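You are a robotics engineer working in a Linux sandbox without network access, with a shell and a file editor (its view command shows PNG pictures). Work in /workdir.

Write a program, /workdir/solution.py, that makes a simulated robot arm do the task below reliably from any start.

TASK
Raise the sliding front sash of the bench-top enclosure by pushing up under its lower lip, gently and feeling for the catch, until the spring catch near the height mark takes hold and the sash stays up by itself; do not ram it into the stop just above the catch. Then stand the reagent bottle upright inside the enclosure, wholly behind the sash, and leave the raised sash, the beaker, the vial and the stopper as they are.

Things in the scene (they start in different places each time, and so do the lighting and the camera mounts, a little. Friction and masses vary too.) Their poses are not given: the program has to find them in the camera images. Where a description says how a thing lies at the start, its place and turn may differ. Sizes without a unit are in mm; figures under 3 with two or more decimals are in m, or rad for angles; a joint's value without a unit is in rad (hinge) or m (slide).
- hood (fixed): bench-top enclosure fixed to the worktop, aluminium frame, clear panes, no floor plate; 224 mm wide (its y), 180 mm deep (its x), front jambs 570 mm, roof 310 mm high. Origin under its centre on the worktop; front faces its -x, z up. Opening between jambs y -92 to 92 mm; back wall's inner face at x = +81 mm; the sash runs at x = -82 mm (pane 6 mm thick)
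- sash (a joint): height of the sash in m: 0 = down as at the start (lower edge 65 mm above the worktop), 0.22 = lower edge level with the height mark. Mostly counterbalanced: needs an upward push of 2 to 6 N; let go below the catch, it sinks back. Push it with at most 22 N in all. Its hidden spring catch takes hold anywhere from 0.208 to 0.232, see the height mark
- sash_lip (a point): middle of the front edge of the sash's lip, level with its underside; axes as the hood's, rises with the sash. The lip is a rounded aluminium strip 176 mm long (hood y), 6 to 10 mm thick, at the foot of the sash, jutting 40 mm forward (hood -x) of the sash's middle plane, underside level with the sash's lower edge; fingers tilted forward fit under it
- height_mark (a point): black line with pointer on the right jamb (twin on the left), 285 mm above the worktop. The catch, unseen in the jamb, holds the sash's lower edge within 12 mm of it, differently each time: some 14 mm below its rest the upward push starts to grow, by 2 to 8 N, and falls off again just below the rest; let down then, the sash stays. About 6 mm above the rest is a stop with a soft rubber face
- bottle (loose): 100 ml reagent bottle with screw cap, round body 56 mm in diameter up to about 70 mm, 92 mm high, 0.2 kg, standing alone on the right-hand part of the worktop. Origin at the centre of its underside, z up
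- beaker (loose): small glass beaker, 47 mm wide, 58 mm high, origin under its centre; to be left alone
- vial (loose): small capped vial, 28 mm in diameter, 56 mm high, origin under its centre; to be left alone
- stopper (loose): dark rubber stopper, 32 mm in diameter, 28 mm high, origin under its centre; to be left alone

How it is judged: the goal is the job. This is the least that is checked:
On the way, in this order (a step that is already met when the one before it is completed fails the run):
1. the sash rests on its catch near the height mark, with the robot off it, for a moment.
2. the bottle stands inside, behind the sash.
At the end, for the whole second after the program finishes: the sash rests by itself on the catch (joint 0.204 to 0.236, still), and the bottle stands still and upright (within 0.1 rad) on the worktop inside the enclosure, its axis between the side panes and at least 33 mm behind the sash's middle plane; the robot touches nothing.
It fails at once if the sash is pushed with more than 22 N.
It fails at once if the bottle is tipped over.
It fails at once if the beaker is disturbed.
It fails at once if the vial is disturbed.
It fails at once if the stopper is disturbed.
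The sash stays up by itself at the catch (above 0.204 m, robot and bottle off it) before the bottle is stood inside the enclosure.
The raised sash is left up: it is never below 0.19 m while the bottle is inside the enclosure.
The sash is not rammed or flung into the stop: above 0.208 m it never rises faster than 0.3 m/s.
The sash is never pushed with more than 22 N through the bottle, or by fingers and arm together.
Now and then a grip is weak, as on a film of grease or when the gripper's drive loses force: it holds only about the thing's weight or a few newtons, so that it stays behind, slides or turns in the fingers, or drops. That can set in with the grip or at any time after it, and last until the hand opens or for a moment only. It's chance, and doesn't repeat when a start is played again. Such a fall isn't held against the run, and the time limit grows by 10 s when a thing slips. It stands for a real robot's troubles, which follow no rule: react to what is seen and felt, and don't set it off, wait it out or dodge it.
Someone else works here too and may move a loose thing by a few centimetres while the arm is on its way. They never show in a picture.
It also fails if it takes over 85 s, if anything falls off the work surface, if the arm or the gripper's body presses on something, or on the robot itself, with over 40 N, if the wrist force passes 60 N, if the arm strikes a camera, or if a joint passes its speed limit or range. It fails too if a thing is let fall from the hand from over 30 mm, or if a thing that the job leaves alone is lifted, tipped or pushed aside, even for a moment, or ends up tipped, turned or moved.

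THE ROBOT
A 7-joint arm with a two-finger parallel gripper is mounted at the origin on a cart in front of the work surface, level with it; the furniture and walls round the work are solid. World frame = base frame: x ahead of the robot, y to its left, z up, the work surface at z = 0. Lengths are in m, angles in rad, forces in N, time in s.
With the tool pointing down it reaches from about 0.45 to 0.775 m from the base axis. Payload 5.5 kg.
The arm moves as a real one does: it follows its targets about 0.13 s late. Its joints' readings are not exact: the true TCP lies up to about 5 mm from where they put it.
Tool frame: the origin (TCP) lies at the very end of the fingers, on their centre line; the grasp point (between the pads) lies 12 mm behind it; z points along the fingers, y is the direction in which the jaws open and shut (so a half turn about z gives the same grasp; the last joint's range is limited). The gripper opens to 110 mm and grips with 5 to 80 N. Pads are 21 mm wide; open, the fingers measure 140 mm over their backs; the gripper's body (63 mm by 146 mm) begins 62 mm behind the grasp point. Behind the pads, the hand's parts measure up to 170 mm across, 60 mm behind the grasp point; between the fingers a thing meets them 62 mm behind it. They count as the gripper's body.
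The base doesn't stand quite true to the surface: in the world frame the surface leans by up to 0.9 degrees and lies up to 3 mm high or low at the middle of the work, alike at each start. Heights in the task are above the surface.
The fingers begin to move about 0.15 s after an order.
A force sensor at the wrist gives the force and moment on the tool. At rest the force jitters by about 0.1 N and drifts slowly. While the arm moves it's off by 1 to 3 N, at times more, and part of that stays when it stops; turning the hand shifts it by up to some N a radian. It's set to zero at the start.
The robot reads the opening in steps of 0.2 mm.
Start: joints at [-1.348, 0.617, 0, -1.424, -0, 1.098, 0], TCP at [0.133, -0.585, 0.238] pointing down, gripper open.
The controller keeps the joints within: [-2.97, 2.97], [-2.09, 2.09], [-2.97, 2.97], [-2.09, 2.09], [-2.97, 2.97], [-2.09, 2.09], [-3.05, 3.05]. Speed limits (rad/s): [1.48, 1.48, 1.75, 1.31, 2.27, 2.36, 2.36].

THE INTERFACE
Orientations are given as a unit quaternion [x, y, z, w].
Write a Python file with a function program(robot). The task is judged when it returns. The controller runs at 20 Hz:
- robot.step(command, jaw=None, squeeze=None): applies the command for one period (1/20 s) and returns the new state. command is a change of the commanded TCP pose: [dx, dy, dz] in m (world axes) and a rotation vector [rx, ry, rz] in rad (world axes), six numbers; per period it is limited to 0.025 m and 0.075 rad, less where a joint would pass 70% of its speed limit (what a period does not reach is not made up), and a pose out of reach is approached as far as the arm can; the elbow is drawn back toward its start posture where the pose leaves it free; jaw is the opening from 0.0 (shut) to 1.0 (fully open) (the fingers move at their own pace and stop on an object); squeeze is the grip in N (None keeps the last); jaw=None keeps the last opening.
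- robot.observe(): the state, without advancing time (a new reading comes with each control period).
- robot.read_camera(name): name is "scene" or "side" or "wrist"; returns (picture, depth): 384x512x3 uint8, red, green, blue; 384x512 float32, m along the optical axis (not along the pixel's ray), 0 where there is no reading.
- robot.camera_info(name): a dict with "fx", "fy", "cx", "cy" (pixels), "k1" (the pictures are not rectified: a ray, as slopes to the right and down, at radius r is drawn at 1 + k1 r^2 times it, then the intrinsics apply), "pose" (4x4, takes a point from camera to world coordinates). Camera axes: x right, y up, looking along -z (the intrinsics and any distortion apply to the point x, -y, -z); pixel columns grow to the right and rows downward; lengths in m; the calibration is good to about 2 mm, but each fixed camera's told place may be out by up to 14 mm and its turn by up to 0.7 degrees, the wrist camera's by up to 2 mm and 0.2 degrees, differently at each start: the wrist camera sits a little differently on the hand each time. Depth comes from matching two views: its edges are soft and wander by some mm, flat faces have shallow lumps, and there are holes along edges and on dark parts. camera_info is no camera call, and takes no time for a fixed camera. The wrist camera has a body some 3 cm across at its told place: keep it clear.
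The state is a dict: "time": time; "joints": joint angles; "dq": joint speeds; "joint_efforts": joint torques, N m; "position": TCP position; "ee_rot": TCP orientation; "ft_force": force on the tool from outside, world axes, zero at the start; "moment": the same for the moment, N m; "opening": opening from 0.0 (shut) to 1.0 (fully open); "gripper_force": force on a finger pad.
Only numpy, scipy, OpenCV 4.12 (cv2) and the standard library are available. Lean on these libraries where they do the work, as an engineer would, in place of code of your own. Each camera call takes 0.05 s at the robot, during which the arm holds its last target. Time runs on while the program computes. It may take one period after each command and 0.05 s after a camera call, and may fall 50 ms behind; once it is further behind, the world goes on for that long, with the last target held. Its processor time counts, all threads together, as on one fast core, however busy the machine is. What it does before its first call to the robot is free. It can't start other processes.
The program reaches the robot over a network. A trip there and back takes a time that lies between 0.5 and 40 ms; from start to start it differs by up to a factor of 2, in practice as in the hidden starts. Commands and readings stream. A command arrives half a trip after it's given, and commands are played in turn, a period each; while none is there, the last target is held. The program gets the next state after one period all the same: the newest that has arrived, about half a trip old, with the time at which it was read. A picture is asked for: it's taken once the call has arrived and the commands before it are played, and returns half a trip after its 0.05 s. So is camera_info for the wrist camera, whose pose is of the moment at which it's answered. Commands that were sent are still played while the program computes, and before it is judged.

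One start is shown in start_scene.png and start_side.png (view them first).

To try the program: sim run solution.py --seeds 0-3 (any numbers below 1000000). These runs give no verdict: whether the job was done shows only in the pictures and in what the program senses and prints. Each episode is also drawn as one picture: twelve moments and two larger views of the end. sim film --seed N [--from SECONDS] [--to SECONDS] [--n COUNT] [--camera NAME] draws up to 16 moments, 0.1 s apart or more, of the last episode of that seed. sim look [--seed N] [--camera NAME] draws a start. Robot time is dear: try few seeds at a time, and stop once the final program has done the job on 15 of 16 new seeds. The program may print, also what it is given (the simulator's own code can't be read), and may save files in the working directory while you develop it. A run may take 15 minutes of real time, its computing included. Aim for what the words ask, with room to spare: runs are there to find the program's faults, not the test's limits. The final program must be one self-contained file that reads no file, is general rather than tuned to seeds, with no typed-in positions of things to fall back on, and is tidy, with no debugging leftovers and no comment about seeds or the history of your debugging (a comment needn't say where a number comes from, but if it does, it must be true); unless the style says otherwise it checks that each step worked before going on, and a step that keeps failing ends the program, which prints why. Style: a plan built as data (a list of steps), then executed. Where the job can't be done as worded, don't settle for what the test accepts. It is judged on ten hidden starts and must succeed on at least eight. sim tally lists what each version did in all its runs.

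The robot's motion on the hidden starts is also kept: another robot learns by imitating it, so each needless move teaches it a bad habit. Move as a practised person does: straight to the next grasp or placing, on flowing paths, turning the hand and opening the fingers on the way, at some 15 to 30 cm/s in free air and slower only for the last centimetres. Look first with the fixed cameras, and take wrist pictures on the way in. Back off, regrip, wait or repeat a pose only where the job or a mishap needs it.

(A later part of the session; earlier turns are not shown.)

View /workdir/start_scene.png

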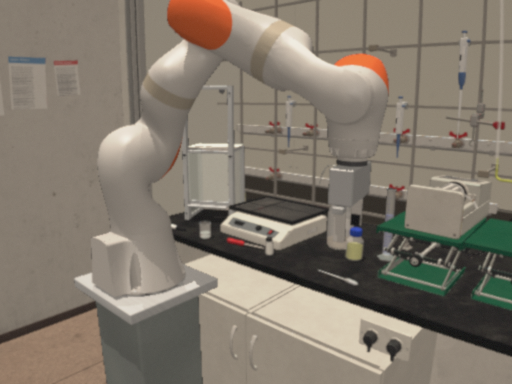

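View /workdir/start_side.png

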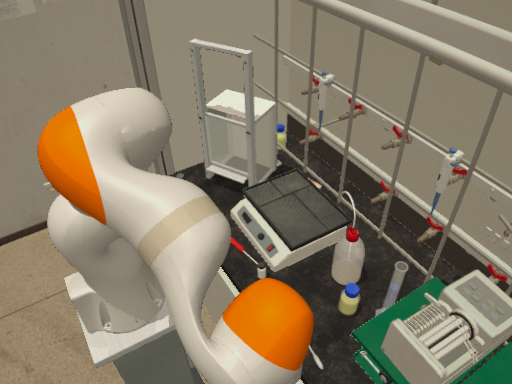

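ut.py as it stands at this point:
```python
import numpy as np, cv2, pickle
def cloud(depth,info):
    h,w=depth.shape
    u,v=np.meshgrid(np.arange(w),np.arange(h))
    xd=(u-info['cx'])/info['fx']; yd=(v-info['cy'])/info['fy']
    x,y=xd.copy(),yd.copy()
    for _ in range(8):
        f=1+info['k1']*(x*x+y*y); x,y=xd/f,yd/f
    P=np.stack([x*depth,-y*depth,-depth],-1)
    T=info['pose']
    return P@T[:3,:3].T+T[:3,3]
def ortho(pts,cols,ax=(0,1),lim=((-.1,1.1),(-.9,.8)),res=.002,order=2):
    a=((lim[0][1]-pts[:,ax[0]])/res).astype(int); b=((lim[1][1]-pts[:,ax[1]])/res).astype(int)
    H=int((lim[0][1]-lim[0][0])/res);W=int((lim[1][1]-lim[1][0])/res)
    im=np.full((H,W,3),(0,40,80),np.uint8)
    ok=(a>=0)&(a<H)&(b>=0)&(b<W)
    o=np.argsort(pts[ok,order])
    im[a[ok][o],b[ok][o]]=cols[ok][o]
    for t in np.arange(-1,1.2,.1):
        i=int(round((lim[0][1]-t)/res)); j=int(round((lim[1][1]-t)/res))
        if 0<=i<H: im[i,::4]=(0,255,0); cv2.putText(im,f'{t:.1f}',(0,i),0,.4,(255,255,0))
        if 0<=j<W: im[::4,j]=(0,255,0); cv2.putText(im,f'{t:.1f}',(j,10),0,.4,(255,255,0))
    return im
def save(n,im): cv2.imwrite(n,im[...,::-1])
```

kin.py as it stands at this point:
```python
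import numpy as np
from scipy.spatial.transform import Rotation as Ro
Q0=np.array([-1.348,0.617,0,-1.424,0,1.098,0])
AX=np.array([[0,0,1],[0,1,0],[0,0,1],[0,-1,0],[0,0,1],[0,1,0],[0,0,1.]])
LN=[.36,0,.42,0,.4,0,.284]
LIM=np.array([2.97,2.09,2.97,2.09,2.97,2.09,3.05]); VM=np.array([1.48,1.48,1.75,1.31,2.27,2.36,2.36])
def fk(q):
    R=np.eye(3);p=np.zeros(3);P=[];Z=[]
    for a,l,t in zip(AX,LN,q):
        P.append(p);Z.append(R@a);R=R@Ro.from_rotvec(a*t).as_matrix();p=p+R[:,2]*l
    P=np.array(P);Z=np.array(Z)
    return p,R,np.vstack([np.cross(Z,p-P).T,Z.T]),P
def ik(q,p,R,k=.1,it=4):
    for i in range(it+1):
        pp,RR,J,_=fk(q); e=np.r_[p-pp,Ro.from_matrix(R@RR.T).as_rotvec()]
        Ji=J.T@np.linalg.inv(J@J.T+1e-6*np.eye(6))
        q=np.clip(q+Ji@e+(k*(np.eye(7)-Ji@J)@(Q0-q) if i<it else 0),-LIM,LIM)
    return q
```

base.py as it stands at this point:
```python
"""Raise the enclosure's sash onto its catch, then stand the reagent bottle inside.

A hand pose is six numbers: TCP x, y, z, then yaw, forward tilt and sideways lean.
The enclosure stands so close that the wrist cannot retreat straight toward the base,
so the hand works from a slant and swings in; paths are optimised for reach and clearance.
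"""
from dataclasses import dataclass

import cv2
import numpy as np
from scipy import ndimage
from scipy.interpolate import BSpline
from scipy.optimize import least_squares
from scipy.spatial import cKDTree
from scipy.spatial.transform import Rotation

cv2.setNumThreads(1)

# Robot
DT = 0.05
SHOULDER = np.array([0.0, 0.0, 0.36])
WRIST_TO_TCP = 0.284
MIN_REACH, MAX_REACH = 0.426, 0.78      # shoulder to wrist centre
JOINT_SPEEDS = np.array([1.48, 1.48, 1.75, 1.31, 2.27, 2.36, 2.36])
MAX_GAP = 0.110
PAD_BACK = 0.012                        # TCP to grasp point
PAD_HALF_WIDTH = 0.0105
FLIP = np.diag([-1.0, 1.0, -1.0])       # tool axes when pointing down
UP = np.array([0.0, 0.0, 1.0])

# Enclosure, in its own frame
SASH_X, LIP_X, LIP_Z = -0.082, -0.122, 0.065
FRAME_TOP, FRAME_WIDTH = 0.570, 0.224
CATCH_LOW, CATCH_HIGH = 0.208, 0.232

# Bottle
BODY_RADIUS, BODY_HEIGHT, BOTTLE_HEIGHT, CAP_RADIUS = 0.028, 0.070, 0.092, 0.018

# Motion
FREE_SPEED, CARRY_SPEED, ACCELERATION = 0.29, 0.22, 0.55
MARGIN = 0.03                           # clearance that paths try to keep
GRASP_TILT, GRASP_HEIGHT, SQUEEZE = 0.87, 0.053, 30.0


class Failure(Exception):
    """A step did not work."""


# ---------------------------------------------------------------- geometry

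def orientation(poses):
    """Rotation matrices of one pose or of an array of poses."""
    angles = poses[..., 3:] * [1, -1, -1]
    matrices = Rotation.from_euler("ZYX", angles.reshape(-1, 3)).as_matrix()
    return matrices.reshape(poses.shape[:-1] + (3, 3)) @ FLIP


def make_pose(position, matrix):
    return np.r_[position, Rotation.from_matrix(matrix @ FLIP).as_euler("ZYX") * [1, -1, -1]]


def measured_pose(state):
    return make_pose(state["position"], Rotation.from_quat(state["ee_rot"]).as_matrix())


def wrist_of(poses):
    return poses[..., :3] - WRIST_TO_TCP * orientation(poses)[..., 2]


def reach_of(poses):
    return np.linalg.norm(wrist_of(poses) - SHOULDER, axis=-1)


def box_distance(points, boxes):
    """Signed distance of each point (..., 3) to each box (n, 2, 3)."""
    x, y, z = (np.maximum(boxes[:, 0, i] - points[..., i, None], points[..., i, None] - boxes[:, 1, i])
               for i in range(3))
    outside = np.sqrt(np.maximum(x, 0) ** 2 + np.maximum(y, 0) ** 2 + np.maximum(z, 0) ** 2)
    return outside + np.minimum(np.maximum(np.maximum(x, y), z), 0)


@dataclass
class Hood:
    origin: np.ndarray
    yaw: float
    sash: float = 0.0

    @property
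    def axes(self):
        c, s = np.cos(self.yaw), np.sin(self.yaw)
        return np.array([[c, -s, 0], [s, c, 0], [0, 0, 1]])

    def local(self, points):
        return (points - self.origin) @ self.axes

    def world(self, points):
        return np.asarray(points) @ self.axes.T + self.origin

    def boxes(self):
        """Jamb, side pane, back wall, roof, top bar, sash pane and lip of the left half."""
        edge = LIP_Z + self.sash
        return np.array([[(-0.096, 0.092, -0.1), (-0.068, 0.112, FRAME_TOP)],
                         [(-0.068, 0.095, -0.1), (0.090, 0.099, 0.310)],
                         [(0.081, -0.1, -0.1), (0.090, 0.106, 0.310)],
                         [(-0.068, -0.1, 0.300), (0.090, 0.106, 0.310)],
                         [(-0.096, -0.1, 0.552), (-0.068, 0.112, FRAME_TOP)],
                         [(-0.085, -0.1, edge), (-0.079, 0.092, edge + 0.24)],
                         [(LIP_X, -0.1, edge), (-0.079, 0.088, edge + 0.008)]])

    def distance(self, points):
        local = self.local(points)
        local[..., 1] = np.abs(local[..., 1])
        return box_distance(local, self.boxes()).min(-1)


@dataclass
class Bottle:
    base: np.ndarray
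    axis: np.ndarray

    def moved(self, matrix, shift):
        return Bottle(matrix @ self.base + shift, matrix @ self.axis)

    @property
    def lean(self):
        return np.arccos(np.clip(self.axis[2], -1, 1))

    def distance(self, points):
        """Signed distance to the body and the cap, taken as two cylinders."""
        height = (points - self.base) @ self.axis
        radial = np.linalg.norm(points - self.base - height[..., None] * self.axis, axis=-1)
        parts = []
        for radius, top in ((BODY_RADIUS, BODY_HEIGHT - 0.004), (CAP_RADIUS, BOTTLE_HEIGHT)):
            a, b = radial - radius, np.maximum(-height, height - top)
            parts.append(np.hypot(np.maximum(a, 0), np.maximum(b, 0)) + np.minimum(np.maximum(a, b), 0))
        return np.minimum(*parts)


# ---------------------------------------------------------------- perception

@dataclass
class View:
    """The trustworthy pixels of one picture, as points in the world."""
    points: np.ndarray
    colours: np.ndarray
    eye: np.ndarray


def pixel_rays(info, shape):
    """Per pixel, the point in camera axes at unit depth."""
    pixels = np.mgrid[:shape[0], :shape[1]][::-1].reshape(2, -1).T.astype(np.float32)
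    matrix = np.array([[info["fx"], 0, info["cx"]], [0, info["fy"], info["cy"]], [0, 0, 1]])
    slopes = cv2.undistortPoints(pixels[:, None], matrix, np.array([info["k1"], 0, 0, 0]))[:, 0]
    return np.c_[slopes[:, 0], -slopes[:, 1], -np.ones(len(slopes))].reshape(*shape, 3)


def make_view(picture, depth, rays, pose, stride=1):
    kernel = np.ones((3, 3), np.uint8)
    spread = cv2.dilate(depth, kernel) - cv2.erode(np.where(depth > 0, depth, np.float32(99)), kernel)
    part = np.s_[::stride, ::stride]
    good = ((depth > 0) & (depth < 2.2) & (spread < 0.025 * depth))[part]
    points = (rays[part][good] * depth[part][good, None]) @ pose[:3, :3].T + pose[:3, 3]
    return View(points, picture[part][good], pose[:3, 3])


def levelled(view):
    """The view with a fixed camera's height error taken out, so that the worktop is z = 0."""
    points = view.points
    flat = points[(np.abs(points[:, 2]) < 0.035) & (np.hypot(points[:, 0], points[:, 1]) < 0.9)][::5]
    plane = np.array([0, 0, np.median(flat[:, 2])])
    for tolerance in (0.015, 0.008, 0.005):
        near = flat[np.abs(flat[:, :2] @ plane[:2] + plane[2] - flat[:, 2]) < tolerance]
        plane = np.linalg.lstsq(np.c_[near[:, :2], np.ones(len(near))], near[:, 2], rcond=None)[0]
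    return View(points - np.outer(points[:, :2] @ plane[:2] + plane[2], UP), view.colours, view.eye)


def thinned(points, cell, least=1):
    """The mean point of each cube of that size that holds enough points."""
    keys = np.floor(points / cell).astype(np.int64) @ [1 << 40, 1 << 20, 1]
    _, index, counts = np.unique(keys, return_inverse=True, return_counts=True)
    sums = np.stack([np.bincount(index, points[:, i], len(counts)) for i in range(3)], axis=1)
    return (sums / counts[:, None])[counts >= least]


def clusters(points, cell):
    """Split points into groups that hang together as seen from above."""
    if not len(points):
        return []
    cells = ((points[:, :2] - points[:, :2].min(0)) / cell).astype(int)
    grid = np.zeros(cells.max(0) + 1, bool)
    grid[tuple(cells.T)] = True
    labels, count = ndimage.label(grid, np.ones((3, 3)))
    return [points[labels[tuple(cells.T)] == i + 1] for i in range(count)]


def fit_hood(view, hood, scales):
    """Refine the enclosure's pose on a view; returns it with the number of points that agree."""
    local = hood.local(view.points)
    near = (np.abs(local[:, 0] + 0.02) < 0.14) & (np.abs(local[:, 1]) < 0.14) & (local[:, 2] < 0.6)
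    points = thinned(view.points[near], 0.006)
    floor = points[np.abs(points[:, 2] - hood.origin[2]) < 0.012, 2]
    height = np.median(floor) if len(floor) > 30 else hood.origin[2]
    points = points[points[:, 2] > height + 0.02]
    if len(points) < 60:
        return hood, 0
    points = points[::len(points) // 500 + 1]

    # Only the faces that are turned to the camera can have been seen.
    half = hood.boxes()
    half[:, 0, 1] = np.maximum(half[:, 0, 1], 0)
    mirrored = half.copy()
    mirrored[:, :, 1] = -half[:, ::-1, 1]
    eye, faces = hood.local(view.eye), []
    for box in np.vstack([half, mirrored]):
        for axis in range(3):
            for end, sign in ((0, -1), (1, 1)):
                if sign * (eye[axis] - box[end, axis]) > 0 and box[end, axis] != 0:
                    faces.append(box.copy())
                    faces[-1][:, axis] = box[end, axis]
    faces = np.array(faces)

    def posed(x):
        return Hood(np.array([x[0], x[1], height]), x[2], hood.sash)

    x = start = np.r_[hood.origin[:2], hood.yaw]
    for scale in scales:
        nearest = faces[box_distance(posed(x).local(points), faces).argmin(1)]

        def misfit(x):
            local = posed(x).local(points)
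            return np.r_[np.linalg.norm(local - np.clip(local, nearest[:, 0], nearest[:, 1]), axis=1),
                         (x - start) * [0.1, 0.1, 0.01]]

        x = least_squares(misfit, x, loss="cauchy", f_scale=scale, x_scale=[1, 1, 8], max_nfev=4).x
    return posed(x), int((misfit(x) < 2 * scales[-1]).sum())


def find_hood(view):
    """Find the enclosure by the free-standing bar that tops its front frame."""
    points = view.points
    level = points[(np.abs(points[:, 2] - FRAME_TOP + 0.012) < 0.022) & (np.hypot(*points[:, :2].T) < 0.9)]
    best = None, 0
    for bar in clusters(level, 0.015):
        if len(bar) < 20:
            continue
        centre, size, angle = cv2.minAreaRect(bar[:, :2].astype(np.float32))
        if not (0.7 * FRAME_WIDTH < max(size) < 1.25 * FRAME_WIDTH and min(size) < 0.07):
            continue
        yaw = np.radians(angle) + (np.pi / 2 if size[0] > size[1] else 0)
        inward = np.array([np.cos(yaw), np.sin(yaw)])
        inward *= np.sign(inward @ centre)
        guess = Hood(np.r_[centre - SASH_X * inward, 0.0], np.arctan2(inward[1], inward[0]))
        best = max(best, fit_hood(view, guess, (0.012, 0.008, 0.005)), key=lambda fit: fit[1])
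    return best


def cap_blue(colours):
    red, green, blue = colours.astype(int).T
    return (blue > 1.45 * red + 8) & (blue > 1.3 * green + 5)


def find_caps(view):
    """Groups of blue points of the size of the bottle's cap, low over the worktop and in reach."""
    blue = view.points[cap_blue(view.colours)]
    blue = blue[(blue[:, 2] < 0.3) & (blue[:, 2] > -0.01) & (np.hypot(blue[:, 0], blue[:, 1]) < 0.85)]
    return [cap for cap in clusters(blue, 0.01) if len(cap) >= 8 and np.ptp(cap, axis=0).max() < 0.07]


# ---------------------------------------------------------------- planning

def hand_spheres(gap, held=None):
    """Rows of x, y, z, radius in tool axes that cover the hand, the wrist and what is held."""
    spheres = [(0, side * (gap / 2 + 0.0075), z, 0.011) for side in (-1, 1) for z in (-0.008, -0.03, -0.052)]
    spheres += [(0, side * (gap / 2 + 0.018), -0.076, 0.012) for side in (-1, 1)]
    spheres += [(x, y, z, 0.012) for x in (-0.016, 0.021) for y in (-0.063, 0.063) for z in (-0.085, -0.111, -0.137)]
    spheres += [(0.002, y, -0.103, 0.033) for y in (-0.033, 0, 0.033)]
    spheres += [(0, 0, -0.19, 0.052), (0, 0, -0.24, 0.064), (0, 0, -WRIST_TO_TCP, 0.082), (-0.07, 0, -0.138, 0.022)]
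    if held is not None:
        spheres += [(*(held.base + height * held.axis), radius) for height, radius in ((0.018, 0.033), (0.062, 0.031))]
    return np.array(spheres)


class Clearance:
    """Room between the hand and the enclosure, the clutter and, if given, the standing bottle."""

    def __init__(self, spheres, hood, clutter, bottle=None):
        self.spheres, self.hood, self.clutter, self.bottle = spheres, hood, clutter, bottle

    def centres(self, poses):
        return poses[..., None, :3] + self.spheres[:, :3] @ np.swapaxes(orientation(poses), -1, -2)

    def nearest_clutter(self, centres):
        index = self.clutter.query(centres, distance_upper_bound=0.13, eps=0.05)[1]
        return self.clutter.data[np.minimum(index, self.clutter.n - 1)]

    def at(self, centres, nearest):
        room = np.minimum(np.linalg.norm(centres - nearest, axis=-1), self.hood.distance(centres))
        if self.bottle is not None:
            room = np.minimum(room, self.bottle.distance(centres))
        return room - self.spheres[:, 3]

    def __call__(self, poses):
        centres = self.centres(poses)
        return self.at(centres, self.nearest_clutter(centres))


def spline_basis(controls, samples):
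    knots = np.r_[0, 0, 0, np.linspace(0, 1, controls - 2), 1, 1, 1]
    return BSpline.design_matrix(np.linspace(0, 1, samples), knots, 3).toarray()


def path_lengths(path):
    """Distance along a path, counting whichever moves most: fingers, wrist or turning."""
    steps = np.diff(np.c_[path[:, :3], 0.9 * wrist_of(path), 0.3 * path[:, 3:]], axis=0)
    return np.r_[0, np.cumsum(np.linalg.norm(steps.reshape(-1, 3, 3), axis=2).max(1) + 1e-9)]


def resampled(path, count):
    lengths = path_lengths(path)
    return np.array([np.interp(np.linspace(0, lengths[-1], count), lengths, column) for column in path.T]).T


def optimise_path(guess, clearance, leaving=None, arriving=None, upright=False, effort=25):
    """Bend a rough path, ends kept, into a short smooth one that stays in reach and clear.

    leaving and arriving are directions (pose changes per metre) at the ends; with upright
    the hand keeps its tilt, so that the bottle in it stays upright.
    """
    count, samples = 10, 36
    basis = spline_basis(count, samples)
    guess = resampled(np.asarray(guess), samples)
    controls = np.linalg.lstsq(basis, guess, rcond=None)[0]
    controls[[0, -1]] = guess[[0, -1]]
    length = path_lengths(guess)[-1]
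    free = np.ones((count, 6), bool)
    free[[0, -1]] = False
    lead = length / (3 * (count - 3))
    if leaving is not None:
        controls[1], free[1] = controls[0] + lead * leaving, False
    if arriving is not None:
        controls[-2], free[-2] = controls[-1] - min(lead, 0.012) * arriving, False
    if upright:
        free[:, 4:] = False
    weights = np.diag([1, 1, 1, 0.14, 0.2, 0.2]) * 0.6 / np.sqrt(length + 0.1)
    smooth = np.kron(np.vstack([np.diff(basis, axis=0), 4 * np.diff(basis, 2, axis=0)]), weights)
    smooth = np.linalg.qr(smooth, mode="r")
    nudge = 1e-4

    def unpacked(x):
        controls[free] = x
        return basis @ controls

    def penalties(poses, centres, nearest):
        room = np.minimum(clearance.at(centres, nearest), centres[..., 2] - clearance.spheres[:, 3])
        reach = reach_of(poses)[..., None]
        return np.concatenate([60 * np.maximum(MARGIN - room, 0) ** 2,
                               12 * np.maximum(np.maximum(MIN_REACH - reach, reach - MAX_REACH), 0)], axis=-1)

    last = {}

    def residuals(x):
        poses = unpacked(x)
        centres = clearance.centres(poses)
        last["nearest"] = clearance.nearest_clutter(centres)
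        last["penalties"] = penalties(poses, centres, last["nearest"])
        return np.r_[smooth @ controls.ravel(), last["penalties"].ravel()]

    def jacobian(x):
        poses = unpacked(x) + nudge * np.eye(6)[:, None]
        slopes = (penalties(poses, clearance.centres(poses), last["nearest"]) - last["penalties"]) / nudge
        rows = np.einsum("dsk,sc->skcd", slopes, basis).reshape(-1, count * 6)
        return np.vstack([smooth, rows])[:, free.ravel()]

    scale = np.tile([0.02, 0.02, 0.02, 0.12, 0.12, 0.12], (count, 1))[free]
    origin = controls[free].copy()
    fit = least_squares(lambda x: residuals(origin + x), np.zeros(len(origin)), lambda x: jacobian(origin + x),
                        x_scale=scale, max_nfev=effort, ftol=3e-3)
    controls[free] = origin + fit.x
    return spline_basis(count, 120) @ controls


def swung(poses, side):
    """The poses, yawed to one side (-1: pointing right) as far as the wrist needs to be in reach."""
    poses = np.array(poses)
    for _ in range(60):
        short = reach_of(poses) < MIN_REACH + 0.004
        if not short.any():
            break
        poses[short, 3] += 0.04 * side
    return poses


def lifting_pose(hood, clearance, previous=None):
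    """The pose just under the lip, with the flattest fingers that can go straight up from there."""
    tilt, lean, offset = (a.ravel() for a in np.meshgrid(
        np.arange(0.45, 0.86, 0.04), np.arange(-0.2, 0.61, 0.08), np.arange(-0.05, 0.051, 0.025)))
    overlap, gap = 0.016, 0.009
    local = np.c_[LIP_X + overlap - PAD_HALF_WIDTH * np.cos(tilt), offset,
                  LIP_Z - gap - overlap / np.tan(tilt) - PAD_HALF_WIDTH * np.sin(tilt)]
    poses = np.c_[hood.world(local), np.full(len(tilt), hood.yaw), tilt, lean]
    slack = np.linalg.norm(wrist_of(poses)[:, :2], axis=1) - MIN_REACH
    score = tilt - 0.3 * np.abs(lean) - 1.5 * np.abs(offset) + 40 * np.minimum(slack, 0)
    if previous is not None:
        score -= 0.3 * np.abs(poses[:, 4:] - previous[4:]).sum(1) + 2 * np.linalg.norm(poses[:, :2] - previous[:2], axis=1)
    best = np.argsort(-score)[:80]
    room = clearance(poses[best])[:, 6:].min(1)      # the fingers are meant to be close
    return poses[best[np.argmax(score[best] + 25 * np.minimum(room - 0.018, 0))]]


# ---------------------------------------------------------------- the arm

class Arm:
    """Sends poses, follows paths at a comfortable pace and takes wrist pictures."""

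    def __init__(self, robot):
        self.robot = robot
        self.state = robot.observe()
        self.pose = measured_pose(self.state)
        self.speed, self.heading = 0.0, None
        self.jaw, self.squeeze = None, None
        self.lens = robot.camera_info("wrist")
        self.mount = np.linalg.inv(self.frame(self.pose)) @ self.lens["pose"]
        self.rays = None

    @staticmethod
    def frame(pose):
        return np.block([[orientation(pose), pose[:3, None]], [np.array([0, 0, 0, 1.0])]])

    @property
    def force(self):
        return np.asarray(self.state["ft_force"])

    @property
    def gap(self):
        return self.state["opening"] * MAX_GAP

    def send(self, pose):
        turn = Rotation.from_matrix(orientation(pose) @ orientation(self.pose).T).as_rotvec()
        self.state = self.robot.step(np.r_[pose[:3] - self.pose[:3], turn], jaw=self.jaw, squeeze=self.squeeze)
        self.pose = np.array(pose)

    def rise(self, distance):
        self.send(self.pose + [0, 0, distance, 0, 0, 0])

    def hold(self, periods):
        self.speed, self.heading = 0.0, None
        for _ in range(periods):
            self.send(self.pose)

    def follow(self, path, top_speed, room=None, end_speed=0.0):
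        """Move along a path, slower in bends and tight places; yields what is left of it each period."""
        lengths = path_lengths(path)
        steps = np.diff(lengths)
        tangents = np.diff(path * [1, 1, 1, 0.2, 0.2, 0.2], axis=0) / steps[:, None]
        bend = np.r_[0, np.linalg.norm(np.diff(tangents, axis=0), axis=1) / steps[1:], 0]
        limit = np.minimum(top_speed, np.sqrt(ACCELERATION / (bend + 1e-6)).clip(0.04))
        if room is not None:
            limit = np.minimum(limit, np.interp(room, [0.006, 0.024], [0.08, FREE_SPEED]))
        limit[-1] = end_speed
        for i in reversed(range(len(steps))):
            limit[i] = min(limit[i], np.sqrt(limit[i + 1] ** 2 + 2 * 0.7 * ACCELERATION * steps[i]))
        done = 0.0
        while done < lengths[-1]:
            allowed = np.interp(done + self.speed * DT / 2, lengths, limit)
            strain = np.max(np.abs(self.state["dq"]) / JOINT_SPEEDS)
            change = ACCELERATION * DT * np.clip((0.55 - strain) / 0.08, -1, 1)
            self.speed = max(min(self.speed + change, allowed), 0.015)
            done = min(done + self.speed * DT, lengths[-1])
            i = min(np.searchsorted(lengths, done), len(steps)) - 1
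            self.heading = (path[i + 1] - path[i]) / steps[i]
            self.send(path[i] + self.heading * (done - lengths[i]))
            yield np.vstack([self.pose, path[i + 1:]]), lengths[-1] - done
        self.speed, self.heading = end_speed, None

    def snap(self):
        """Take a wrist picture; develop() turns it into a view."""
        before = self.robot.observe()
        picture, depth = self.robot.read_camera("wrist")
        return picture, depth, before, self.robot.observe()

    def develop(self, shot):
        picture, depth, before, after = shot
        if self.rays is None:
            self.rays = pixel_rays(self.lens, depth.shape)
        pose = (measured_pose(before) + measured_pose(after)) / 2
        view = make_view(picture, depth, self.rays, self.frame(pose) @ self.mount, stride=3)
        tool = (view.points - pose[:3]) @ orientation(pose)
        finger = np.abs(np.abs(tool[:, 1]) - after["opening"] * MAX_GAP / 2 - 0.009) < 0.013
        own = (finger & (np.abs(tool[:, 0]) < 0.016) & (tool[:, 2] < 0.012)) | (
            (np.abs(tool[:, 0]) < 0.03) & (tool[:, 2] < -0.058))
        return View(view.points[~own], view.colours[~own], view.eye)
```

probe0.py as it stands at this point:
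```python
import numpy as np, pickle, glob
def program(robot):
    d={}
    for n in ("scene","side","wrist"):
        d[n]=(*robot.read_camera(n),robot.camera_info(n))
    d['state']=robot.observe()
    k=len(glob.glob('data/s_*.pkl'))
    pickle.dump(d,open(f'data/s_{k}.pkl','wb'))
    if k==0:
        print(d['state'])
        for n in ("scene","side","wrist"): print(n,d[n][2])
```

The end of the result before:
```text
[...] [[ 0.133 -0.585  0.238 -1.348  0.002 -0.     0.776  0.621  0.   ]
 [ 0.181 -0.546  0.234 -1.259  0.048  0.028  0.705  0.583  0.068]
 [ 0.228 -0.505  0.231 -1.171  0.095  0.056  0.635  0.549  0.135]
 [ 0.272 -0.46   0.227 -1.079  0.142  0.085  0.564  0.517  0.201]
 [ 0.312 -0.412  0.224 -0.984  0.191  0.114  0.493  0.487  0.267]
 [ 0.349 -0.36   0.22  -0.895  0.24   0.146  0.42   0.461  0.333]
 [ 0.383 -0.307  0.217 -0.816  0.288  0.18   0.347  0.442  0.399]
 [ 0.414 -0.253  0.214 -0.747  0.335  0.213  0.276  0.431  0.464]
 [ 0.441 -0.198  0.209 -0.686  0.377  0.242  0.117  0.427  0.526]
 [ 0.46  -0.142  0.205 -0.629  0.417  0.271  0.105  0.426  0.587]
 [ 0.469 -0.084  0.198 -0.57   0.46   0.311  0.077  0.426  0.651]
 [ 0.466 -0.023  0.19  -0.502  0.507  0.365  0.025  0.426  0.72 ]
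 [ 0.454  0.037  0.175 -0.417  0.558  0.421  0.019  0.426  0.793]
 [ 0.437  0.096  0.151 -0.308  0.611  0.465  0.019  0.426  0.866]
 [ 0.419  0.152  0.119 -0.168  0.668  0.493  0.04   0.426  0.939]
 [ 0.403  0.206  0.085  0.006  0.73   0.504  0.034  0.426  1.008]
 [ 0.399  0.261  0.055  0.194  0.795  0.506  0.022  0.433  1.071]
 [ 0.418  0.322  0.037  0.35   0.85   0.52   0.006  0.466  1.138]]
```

```bash
cd /workdir; cat > t2.py <<'E'
import pickle
from base import *
import ut
log,pics=pickle.load(open('data/p1.pkl','rb'))
ims=[]
for i in (0,4):
    rgb,dep,info=pics[i]['wrist']; v=make_view(rgb,dep,pixel_rays(info,dep.shape),info['pose'])
    cap=max(find_caps(v),key=len); top=cap[cap[:,2]>np.percentile(cap[:,2],90)-.003]; c,r=cv2.minEnclosingCircle((top[:,:2]*1000).astype(np.float32)); c=np.array(c)/1000; print(c,r,np.median(top[:,2]))
    rr=np.linalg.norm(v.points[:,:2]-c,axis=1); m=rr<.05
    ims.append(ut.ortho(np.c_[v.points[m,2],-rr[m],rr[m]],np.clip(v.colours[m]*1.+60,0,255),(0,1),((-.01,.12),(-.06,0)),.0002))
ut.save('a.png',np.hstack(ims))
E
python3 t2.py
```

View /workdir/a.png

```text
[ 0.43787369 -0.27623883] 18.548580169677734 0.10044176849789098
[ 0.44264981 -0.27055145] 18.594179153442383 0.09953166800170361
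```

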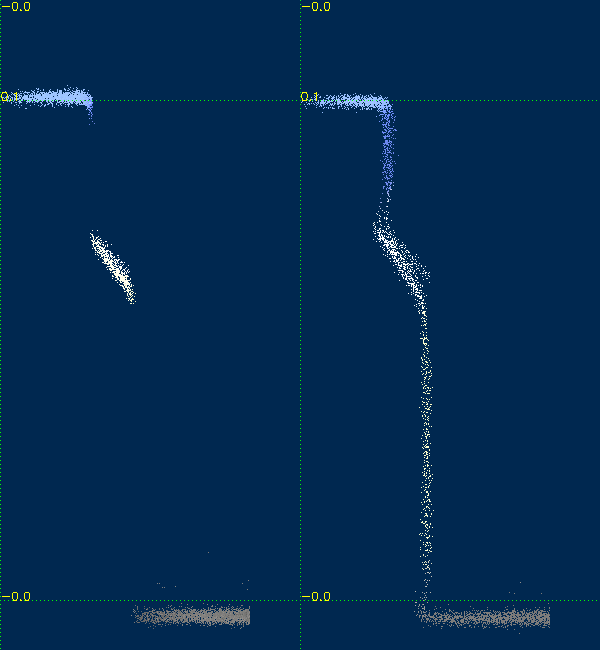

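```bash
cd /workdir; python3 - <<'E'
s=open('base.py').read()
a=s.index('    def distance(self, points):\n        """Signed distance to the body'); b=s.index('# ---------------------------------------------------------------- perception')
s=s[:a]+'''    def distance(self, points):
        """Signed distance to the bottle's surface."""
        height = (points - self.base) @ self.axis
        radial = np.linalg.norm(points - self.base - height[..., None] * self.axis, axis=-1)
        (r0, h0), (dr, dh) = BOTTLE_PROFILE[:-1].T, np.diff(BOTTLE_PROFILE, axis=0).T
        r, h = radial[..., None] - r0, height[..., None] - h0
        along = np.clip((r * dr + h * dh) / (dr ** 2 + dh ** 2), 0, 1)
        distance = np.sqrt(((r - along * dr) ** 2 + (h - along * dh) ** 2).min(-1))
        inside = radial < np.interp(height, BOTTLE_PROFILE[1:-1, 1], BOTTLE_PROFILE[1:-1, 0], left=0, right=0)
        return np.where(inside, -distance, distance)


'''+s[b:]
s=s.replace('''# Bottle
BODY_RADIUS, BODY_HEIGHT, BOTTLE_HEIGHT, CAP_RADIUS = 0.028, 0.070, 0.092, 0.018
''','''# Bottle: radius and height along its outline, cap included, as the wrist camera shows it
BOTTLE_PROFILE = np.array([(0, 0), (27, 0), (27, 62), (17, 78), (18, 84), (18, 103), (0, 103)]) / 1000
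BOTTLE_HEIGHT, BOTTLE_WIDTH = BOTTLE_PROFILE[-1, 1], 0.056
''')
s=s.replace("0.87, 0.053, 30.0","0.87, 0.050, 30.0")
s=s.replace('''# ---------------------------------------------------------------- planning
''','''def fit_bottle(view, cap, likely_axis):
    """Fit the bottle's shape to a close view around a cap; returns it with the number of points that agree."""
    centre = cap.mean(0)
    near = (np.linalg.norm(view.points - centre, axis=1) < 0.11) & (view.points[:, 2] > 0.008)
    points = thinned(view.points[near], 0.003)
    points = points[::len(points) // 600 + 1]
    cap = cap[::len(cap) // 150 + 1]

    def support(bottle):
        return (np.abs(bottle.distance(points)) < 0.003).sum()

    def refined(axis):
        top = centre + axis * (np.percentile((cap - centre) @ axis, 85))
        across = np.linalg.svd(axis[None])[2][1:]
        guess = Bottle(top - BOTTLE_HEIGHT * axis, axis)
        used = np.vstack([cap, points[guess.distance(points) < 0.008]])

        def posed(x):
            new = axis + x[3:] @ across
            new /= np.linalg.norm(new)
            return Bottle(top + x[:3] - BOTTLE_HEIGHT * new, new)

        return posed(least_squares(lambda x: np.r_[posed(x).distance(used), 0.003 * x[3:]], np.zeros(5),
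                                   loss="soft_l1", f_scale=0.001, x_scale=[1, 1, 1, 20, 20], max_nfev=7).x)

    best = refined(likely_axis)
    if np.mean(np.abs(best.distance(cap)) < 0.002) < 0.9 or support(best) < 0.9 * (best.distance(points) < 0.008).sum():
        axes = [np.array([np.sin(lean) * np.cos(turn), np.sin(lean) * np.sin(turn), np.cos(lean)])
                for lean in (0.4, 0.9, np.pi / 2) for turn in np.arange(0, 2 * np.pi, np.pi / 8)] + [UP]
        axes.sort(key=lambda axis: -support(Bottle(centre - (BOTTLE_HEIGHT - 0.007) * axis, axis)))
        best = max([best] + [refined(axis) for axis in axes[:3]], key=support)
    return best, support(best)


# ---------------------------------------------------------------- planning

class Clutter:
    """Points on everything but the enclosure and the bottle, each with a pad for its uncertainty."""

    def __init__(self):
        self.points, self.pads, self.tree = np.zeros((0, 3)), np.zeros(0), None

    def add(self, points, pad):
        """Add points; they replace the less certain ones next to them."""
        if not len(points):
            return
        stale = cKDTree(points).query(self.points, distance_upper_bound=0.025)[0] < np.where(self.pads > pad, 0.025, 0.008)
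        self.points = np.vstack([self.points[~stale], points])
        self.pads = np.r_[self.pads[~stale], np.full(len(points), pad)]
        self.tree = None

    def remove(self, mask):
        self.points, self.pads, self.tree = self.points[~mask], self.pads[~mask], None

    def nearest(self, centres):
        if self.tree is None:
            self.tree = cKDTree(self.points, balanced_tree=False)
        index = self.tree.query(centres, distance_upper_bound=0.13, eps=0.05)[1]
        index = np.minimum(index, len(self.points) - 1)
        return self.points[index], self.pads[index]

''')
s=s.replace('''    def nearest_clutter(self, centres):
        index = self.clutter.query(centres, distance_upper_bound=0.13, eps=0.05)[1]
        return self.clutter.data[np.minimum(index, self.clutter.n - 1)]

''','')
s=s.replace("np.linalg.norm(centres - nearest, axis=-1), self","np.linalg.norm(centres - nearest[0], axis=-1) - nearest[1], self")
s=s.replace("self.nearest_clutter(centres)","self.clutter.nearest(centres)").replace("clearance.nearest_clutter(","clearance.clutter.nearest(")
s=s.replace("((0.018, 0.033), (0.062, 0.031))","((0.018, 0.033), (0.055, 0.030), (0.09, 0.022))")
s=s.replace("upright=False, effort","keep=(), effort").replace('''    if upright:
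        free[:, 4:] = False''','''    free[:, list(keep)] = False''').replace('''at the ends; with upright
    the hand keeps its tilt, so that the bottle in it stays upright.''','''at the ends; keep lists
    the parts of the pose that stay as in the rough path.''')
open('base.py','w').write(s)
E
cat > job.py <<'E'


# ---------------------------------------------------------------- the job

YAW, TILT, LEAN = 3, 4, 5


def arc(start, goal, cruise):
    """A rough path round the base between two poses, at least at the cruising height in the middle."""
    share = np.linspace(0, 1, 24)
    path = start + share[:, None] * (goal - start)
    ends = np.array([start, goal])
    bearing = np.interp(share, [0, 1], np.arctan2(ends[:, 1], ends[:, 0]))
    radius = np.interp(share, [0, 1], np.hypot(ends[:, 0], ends[:, 1]))
    path[:, 0], path[:, 1] = radius * np.cos(bearing), radius * np.sin(bearing)
    path[:, 2] = np.maximum(path[:, 2], np.interp(share, [0, 0.25, 0.75, 1], [start[2], cruise, cruise, goal[2]]))
    return path


def retargeted(path, goal):
    lengths = path_lengths(path)
    return path + (lengths / lengths[-1])[:, None] * (goal - path[-1])


class Job:
    def __init__(self, robot):
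        self.robot, self.arm = robot, Arm(robot)
        self.hood = self.bottle = None
        self.clutter = Clutter()
        self.rays = {}

    # -- looking

    def fixed_view(self, name):
        picture, depth = self.robot.read_camera(name)
        info = self.robot.camera_info(name)
        if name not in self.rays:
            self.rays[name] = pixel_rays(info, depth.shape)
        return levelled(make_view(picture, depth, self.rays[name], info["pose"]))

    def note_clutter(self, points, pad, cell):
        points = points[(points[:, 2] > 0.015 + pad / 2) & (points[:, 2] < 0.55) & (np.hypot(*points[:, :2].T) < 0.85)]
        points = thinned(points, cell, 2)
        keep = self.hood.distance(points) > 0.012 + 2 * pad
        if self.bottle is not None:
            keep &= self.bottle.distance(points) > 0.012 + 2 * pad
        self.clutter.add(points[keep], pad)

    def refine_hood(self, view):
        hood, support = fit_hood(view, self.hood, (0.01, 0.005, 0.003, 0.002))
        if support > 100:
            self.hood = hood
        return support > 100

    # -- moving

    def clearance(self, gap, held=None, bottle=None):
        return Clearance(hand_spheres(gap, held), self.hood, self.clutter, bottle)

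    def travel(self, plan, guess, speed, looks=(), see=None, watch=None):
        """Follow plan(guess); at each distance from the end in looks, see a wrist view and plan the rest again."""
        arm, looks = self.arm, list(looks)
        path, room = plan(guess, 25)
        steps = arm.follow(path, speed, room)
        shot, seen = None, False
        while True:
            rest, left = next(steps, (None, 0))
            if rest is None:
                return
            if watch:
                watch(left)
            if seen:
                seen = False
                if left > 0.004:
                    path, room = plan(rest, 6)
                    steps = arm.follow(path, speed, room)
            elif shot:
                seen, shot = see(arm.develop(shot)), None
            elif looks and left < looks[0]:
                looks = [distance for distance in looks if distance < left]
                shot = arm.snap()

    def checked(self, path, clearance):
        room = clearance(path).min(1)
        if room.min() < min(0.002, room[0] - 0.001) or reach_of(path).min() < MIN_REACH - 0.008:
            raise Failure("no clear path in reach")
        return path, room

    # -- steps

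    def survey(self):
        hand = self.arm.pose[:2] / np.linalg.norm(self.arm.pose[:2])
        views = []
        for name in ("side", "scene"):
            view = self.fixed_view(name)
            along = np.clip(view.points[:, :2] @ hand, 0, np.linalg.norm(self.arm.pose[:2]))
            apart = np.linalg.norm(view.points[:, :2] - along[:, None] * hand, axis=1) > 0.19
            views.append(View(view.points[apart], view.colours[apart], view.eye))
        for view in views:
            self.hood, support = find_hood(view)
            if support > 200:
                break
        else:
            raise Failure("the enclosure is not to be seen")
        self.locate_bottle(views)
        for view in views:
            self.note_clutter(view.points, 0.01, 0.012)

    def locate_bottle(self, views):
        caps = [cap for view in views for cap in find_caps(view) if cap[:, 2].max() < 0.14]
        if caps:
            self.bottle = Bottle(np.r_[np.median(max(caps, key=len)[:, :2], axis=0), 0], UP)

    def reach_under_lip(self):
        arm, goal = self.arm, None
        arm.jaw, arm.squeeze = 0.0, 15.0

        def plan(guess, effort):
            nonlocal goal
            clearance = self.clearance(0, bottle=self.bottle)
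            goal = lifting_pose(self.hood, clearance, goal)
            keep = []
            if guess is None:
                guess, keep = arc(arm.pose, goal, 0.19), [YAW]
                share = np.linspace(0, 1, len(guess))
                guess[:, YAW] = np.interp(share, [0, 0.75], [arm.pose[YAW], goal[YAW]])
                guess[:, TILT:] = arm.pose[TILT:] + share[:, None] ** 4 * (goal - arm.pose)[TILT:]
            path = optimise_path(retargeted(guess, goal), clearance, arm.heading, keep=keep, effort=effort)
            return self.checked(path, clearance)

        def see(view):
            found = self.refine_hood(view)
            self.note_clutter(view.points, 0.0, 0.008)
            return found

        self.travel(plan, None, FREE_SPEED, (0.68, 0.33, 0.12), see)

    def raise_sash(self):
        arm = self.arm
        arm.hold(6)
        arm.snap()
        z0 = arm.pose[2]
        base = arm.force
        v = 0
        while True:
            h = arm.pose[2] - z0 - 0.009
            want = 0.02 if h < 0.008 else min(0.12, np.sqrt(0.012 ** 2 + 0.6 * max(0.175 - h, 0)))
            v = min(v + 0.02, want)
            arm.rise(v * DT)
            if np.linalg.norm(arm.force - base) > 14 or h > 0.25:
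                break
        for _ in range(4): arm.rise(-0.0008)
        for _ in range(25): arm.rise(-0.001)
        arm.hold(6)
        arm.snap()


def program(robot):
    job = Job(robot)
    job.survey()
    job.reach_under_lip()
    job.raise_sash()
E
cat > dev.py <<'E'
import pickle,glob,time,numpy as np
np.set_printoptions(precision=3,suppress=True,linewidth=200)
G={'__name__':'sol'}
import sys,types
M=types.ModuleType('sol'); sys.modules['sol']=M; G=M.__dict__
exec(compile(open('/workdir/solution.py').read(),'solution.py','exec'),G)
class Rec:
    def __init__(s,r): s.r=r; s.log=[]; s.pics=[]; s.ev=[]
    def step(s,c,jaw=None,squeeze=None):
        st=s.r.step(c,jaw=jaw,squeeze=squeeze); s.log.append((np.array(c),jaw,st)); return st
    def observe(s): return s.r.observe()
    def camera_info(s,n):
        i=s.r.camera_info(n); s.ev.append(('info',n,i)); return i
    def read_camera(s,n):
        b=s.r.observe(); p=s.r.read_camera(n); s.pics.append((n,*p,b,s.r.observe(),len(s.log))); return p
def program(robot):
    r=Rec(robot)
    def now(): return r.log[-1][2]['time'] if r.log else 0
    def wrap(name,fmt):
        if name not in G: return
        f=G[name]
        def g(*a,**k):
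            t=time.process_time(); o=f(*a,**k); r.ev.append((name,now(),time.process_time()-t,fmt(a,k,o))); return o
        G[name]=g
    wrap('fit_hood',lambda a,k,o:(np.r_[o[0].origin,o[0].yaw,o[0].sash],o[1]))
    wrap('fit_bottle',lambda a,k,o:(np.r_[o[0].base,o[0].axis],o[1]))
    wrap('lifting_pose',lambda a,k,o:o)
    wrap('grasp_pose',lambda a,k,o:o)
    wrap('optimise_path',lambda a,k,o:(o,a[1]))
    G['DBG']=lambda *a: r.ev.append(('dbg',now(),0,a))
    try: G['program'](r)
    finally:
        ev=[(*e[:3],(e[3][0],e[3][1](e[3][0]))) if e[0]=='optimise_path' else e for e in r.ev]
        k=len(glob.glob('/workdir/data/r_*.pkl')); pickle.dump((r.log,r.pics,ev),open(f'/workdir/data/r_{k}.pkl','wb')); print('saved',k)
E
cat base.py job.py > solution.py
cat > fake.py <<'E'
# offline dry run: kinematic robot replaying the start pictures (no wrist data)
import pickle,sys,numpy as np
from kin import *
import solution as S
np.set_printoptions(precision=3,suppress=True,linewidth=200)
class F:
    def __init__(s,k):
        s.d=pickle.load(open(f'data/s_{k}.pkl','rb')); s.s=dict(s.d['state']); s.q=s.s['joints']; s.Q=[]
    def observe(s): return s.s
    def camera_info(s,n): return s.d[n][2]
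    def read_camera(s,n): return (s.d[n][0],s.d[n][1]*(n!='wrist'))
    def step(s,c,jaw=None,squeeze=None):
        n=dict(s.s); n['position']=n['position']+c[:3]; R=Ro.from_rotvec(c[3:])*Ro.from_quat(n['ee_rot']); n['ee_rot']=R.as_quat(); q=ik(s.q,n['position'],R.as_matrix(),.03); n['dq']=(q-s.q)/.05; s.q=n['joints']=q; n['time']+=.05; s.s=n; s.Q.append(np.r_[n['time'],S.measured_pose(n),q,np.max(abs(n['dq'])/VM),np.linalg.norm(c[:3])*20]); return n
if __name__=='__main__':
  for k in (0,2,3,11):
    f=F(k); j=S.Job(f); j.survey(); j.reach_under_lip(); print(np.array(f.Q)[::7])
E
OMP_NUM_THREADS=1 python3 fake.py
```

```text
[[ 0.25   0.134 -0.584  0.237 -1.345  0.002  0.    -1.346  0.616  0.001 -1.426 -0.001  1.098 -0.     0.022  0.027]
 [ 0.6    0.174 -0.559  0.231 -1.248  0.005  0.002 -1.288  0.59   0.029 -1.487 -0.021  1.059 -0.005  0.196  0.22 ]
 [ 0.95   0.254 -0.503  0.219 -1.05   0.014  0.008 -1.164  0.558  0.091 -1.579 -0.066  0.994 -0.002  0.252  0.29 ]
 [ 1.3    0.332 -0.438  0.208 -0.839  0.025  0.016 -1.03   0.54   0.156 -1.645 -0.118  0.939  0.01   0.262  0.29 ]
 [ 1.65   0.4   -0.363  0.2   -0.62   0.042  0.03  -0.891  0.528  0.222 -1.699 -0.178  0.889  0.029  0.276  0.29 ]
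 [ 2.     0.454 -0.278  0.194 -0.395  0.066  0.054 -0.742  0.514  0.283 -1.753 -0.25   0.836  0.06   0.295  0.29 ]
 [ 2.35   0.49  -0.184  0.188 -0.157  0.096  0.092 -0.582  0.495  0.338 -1.818 -0.343  0.774  0.108  0.325  0.29 ]
 [ 2.7    0.505 -0.084  0.18   0.09   0.132  0.15  -0.398  0.472  0.376 -1.903 -0.472  0.693  0.197  0.382  0.29 ]
 [ 3.05   0.498  0.014  0.165  0.296  0.177  0.228 -0.16   0.459  0.363 -1.999 -0.665  0.604  0.411  0.536  0.275]
 [ 3.4    0.483  0.094  0.14   0.357  0.227  0.31   0.131  0.502  0.289 -2.047 -0.917  0.58   0.825  0.559  0.226]
 [ 3.75   0.469  0.159  0.109  0.34   0.306  0.375  0.351  0.6    0.264 -2.048 -1.169  0.636  1.29   0.563  0.198]
 [ 4.1    0.459  0.212  0.077  0.334  0.438  0.404  0.433  0.731  0.351 -2.048 -1.484  0.756  1.754  0.549  0.168]
 [ 4.45   0.458  0.268  0.045  0.35   0.653  0.394  0.387  0.95   0.561 -2.04  -1.884  1.058  2.169  0.516  0.195]
 [ 4.8    0.472  0.308  0.036  0.346  0.822  0.366  0.334  1.132  0.7   -1.989 -2.116  1.311  2.286  0.223  0.079]
 [ 5.15   0.476  0.315  0.035  0.342  0.85   0.36   0.299  1.185  0.755 -1.976 -2.168  1.379  2.272  0.056  0.005]]
[[ 0.25   0.134 -0.585  0.237 -1.345  0.002  0.    -1.346  0.616  0.001 -1.425 -0.001  1.098 -0.     0.022  0.027]
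 [ 0.6    0.176 -0.562  0.23  -1.239  0.003  0.001 -1.289  0.601  0.032 -1.471 -0.022  1.067 -0.013  0.181  0.22 ]
 [ 0.95   0.26  -0.513  0.216 -1.025  0.007  0.005 -1.166  0.588  0.095 -1.537 -0.068  1.012 -0.026  0.247  0.29 ]
 [ 1.3    0.34  -0.452  0.204 -0.797  0.014  0.012 -1.036  0.583  0.162 -1.586 -0.12   0.966 -0.036  0.254  0.29 ]
 [ 1.65   0.41  -0.379  0.197 -0.564  0.027  0.024 -0.901  0.576  0.228 -1.631 -0.18   0.924 -0.04   0.266  0.29 ]
 [ 2.     0.466 -0.295  0.193 -0.33   0.048  0.047 -0.759  0.561  0.29  -1.679 -0.248  0.878 -0.03   0.279  0.29 ]
 [ 2.35   0.506 -0.202  0.19  -0.084  0.081  0.086 -0.61   0.538  0.348 -1.742 -0.334  0.816 -0.008  0.294  0.29 ]
 [ 2.7    0.528 -0.103  0.187  0.174  0.128  0.147 -0.448  0.505  0.395 -1.827 -0.449  0.725  0.043  0.335  0.29 ]
 [ 3.05   0.528 -0.002  0.18   0.416  0.19   0.236 -0.238  0.468  0.395 -1.94  -0.631  0.599  0.201  0.483  0.283]
 [ 3.4    0.514  0.082  0.164  0.543  0.247  0.342  0.053  0.466  0.307 -2.028 -0.922  0.526  0.589  0.561  0.212]
 [ 3.75   0.498  0.14   0.144  0.547  0.29   0.435  0.248  0.533  0.303 -2.051 -1.207  0.614  1.043  0.538  0.173]
 [ 4.1    0.476  0.193  0.111  0.524  0.368  0.526  0.353  0.677  0.41  -2.048 -1.461  0.823  1.484  0.542  0.204]
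 [ 4.45   0.452  0.241  0.067  0.536  0.515  0.588  0.414  0.886  0.534 -2.049 -1.734  1.078  1.891  0.408  0.174]
 [ 4.8    0.448  0.286  0.039  0.543  0.691  0.604  0.45   1.075  0.613 -2.    -1.937  1.305  2.134  0.289  0.133]
 [ 5.15   0.454  0.305  0.034  0.535  0.765  0.6    0.448  1.143  0.65  -1.961 -2.006  1.389  2.185  0.05   0.015]]
[[ 0.267  0.134 -0.585  0.237 -1.345  0.002  0.    -1.346  0.616  0.001 -1.425 -0.001  1.098 -0.001  0.021  0.027]
 [ 0.617  0.176 -0.562  0.23  -1.229  0.003 -0.    -1.291  0.601  0.035 -1.471 -0.022  1.067 -0.024  0.171  0.22 ]
 [ 0.967  0.261 -0.514  0.217 -0.985  0.008 -0.001 -1.176  0.59   0.107 -1.532 -0.068  1.016 -0.067  0.23   0.29 ]
 [ 1.317  0.342 -0.454  0.205 -0.736  0.015 -0.001 -1.056  0.591  0.181 -1.573 -0.117  0.974 -0.105  0.234  0.29 ]
 [ 1.667  0.414 -0.383  0.197 -0.478  0.027 -0.002 -0.936  0.593  0.259 -1.605 -0.167  0.94  -0.147  0.227  0.29 ]
 [ 2.017  0.473 -0.301  0.193 -0.213  0.046 -0.002 -0.821  0.592  0.339 -1.635 -0.216  0.909 -0.196  0.222  0.29 ]
 [ 2.367  0.516 -0.21   0.189  0.038  0.075  0.001 -0.706  0.59   0.417 -1.674 -0.262  0.865 -0.234  0.217  0.29 ]
 [ 2.717  0.541 -0.111  0.184  0.306  0.116  0.006 -0.603  0.588  0.501 -1.726 -0.308  0.803 -0.289  0.182  0.29 ]
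 [ 3.067  0.546 -0.011  0.174  0.565  0.171  0.015 -0.506  0.593  0.582 -1.791 -0.355  0.713 -0.339  0.211  0.29 ]
 [ 3.417  0.536  0.087  0.151  0.669  0.243  0.023 -0.35   0.603  0.585 -1.876 -0.408  0.555 -0.225  0.372  0.29 ]
 [ 3.767  0.513  0.175  0.11   0.666  0.36   0.001 -0.122  0.634  0.469 -1.983 -0.457  0.273 -0.023  0.486  0.288]
 [ 4.117  0.498  0.245  0.058  0.668  0.542 -0.09  -0.004  0.771  0.393 -2.052 -0.359 -0.108 -0.105  0.376  0.2  ]
 [ 4.467  0.509  0.281  0.034  0.667  0.671 -0.184 -0.131  0.949  0.535 -2.011 -0.34  -0.242 -0.288  0.217  0.067]
 [ 4.817  0.512  0.286  0.031  0.667  0.69  -0.2   -0.166  0.986  0.574 -1.998 -0.315 -0.248 -0.355  0.047  0.001]]
[[ 0.25   0.134 -0.584  0.237 -1.345  0.002 -0.    -1.346  0.616  0.001 -1.426 -0.001  1.098 -0.     0.026  0.027]
 [ 0.6    0.172 -0.556  0.232 -1.251  0.005  0.001 -1.29   0.584  0.029 -1.496 -0.02   1.058 -0.005  0.224  0.22 ]
 [ 0.95   0.25  -0.496  0.221 -1.058  0.01   0.005 -1.168  0.54   0.091 -1.602 -0.061  0.992  0.001  0.248  0.29 ]
 [ 1.3    0.324 -0.427  0.212 -0.846  0.016  0.013 -1.036  0.513  0.16  -1.678 -0.112  0.942  0.015  0.263  0.29 ]
 [ 1.65   0.386 -0.348  0.205 -0.616  0.018  0.033 -0.892  0.494  0.23  -1.738 -0.178  0.908  0.036  0.29   0.29 ]
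 [ 2.     0.43  -0.257  0.202 -0.373  0.013  0.074 -0.733  0.469  0.299 -1.8   -0.267  0.888  0.076  0.315  0.283]
 [ 2.35   0.445 -0.165  0.201 -0.122  0.006  0.14  -0.569  0.427  0.367 -1.887 -0.381  0.868  0.139  0.32   0.26 ]
 [ 2.7    0.438 -0.078  0.199  0.103 -0.021  0.229 -0.392  0.394  0.435 -1.973 -0.519  0.879  0.258  0.361  0.242]
 [ 3.05   0.421  0.003  0.193  0.274 -0.062  0.33  -0.192  0.405  0.501 -2.024 -0.662  0.942  0.444  0.408  0.233]
 [ 3.4    0.404  0.072  0.18   0.356 -0.056  0.421  0.009  0.454  0.538 -2.047 -0.781  0.998  0.684  0.4    0.203]
 [ 3.75   0.386  0.14   0.156  0.362  0.032  0.501  0.24   0.538  0.528 -2.049 -0.903  1.029  1.021  0.524  0.242]
 [ 4.1    0.372  0.211  0.12   0.34   0.24   0.555  0.505  0.657  0.472 -2.047 -1.094  1.031  1.492  0.574  0.203]
 [ 4.45   0.368  0.261  0.085  0.348  0.485  0.559  0.676  0.789  0.444 -2.052 -1.361  1.071  1.953  0.535  0.164]
 [ 4.8    0.384  0.312  0.052  0.359  0.735  0.537  0.74   0.98   0.474 -1.986 -1.645  1.237  2.313  0.38   0.189]
 [ 5.15   0.407  0.342  0.038  0.352  0.839  0.522  0.716  1.091  0.521 -1.898 -1.768  1.349  2.38   0.099  0.046]]
```

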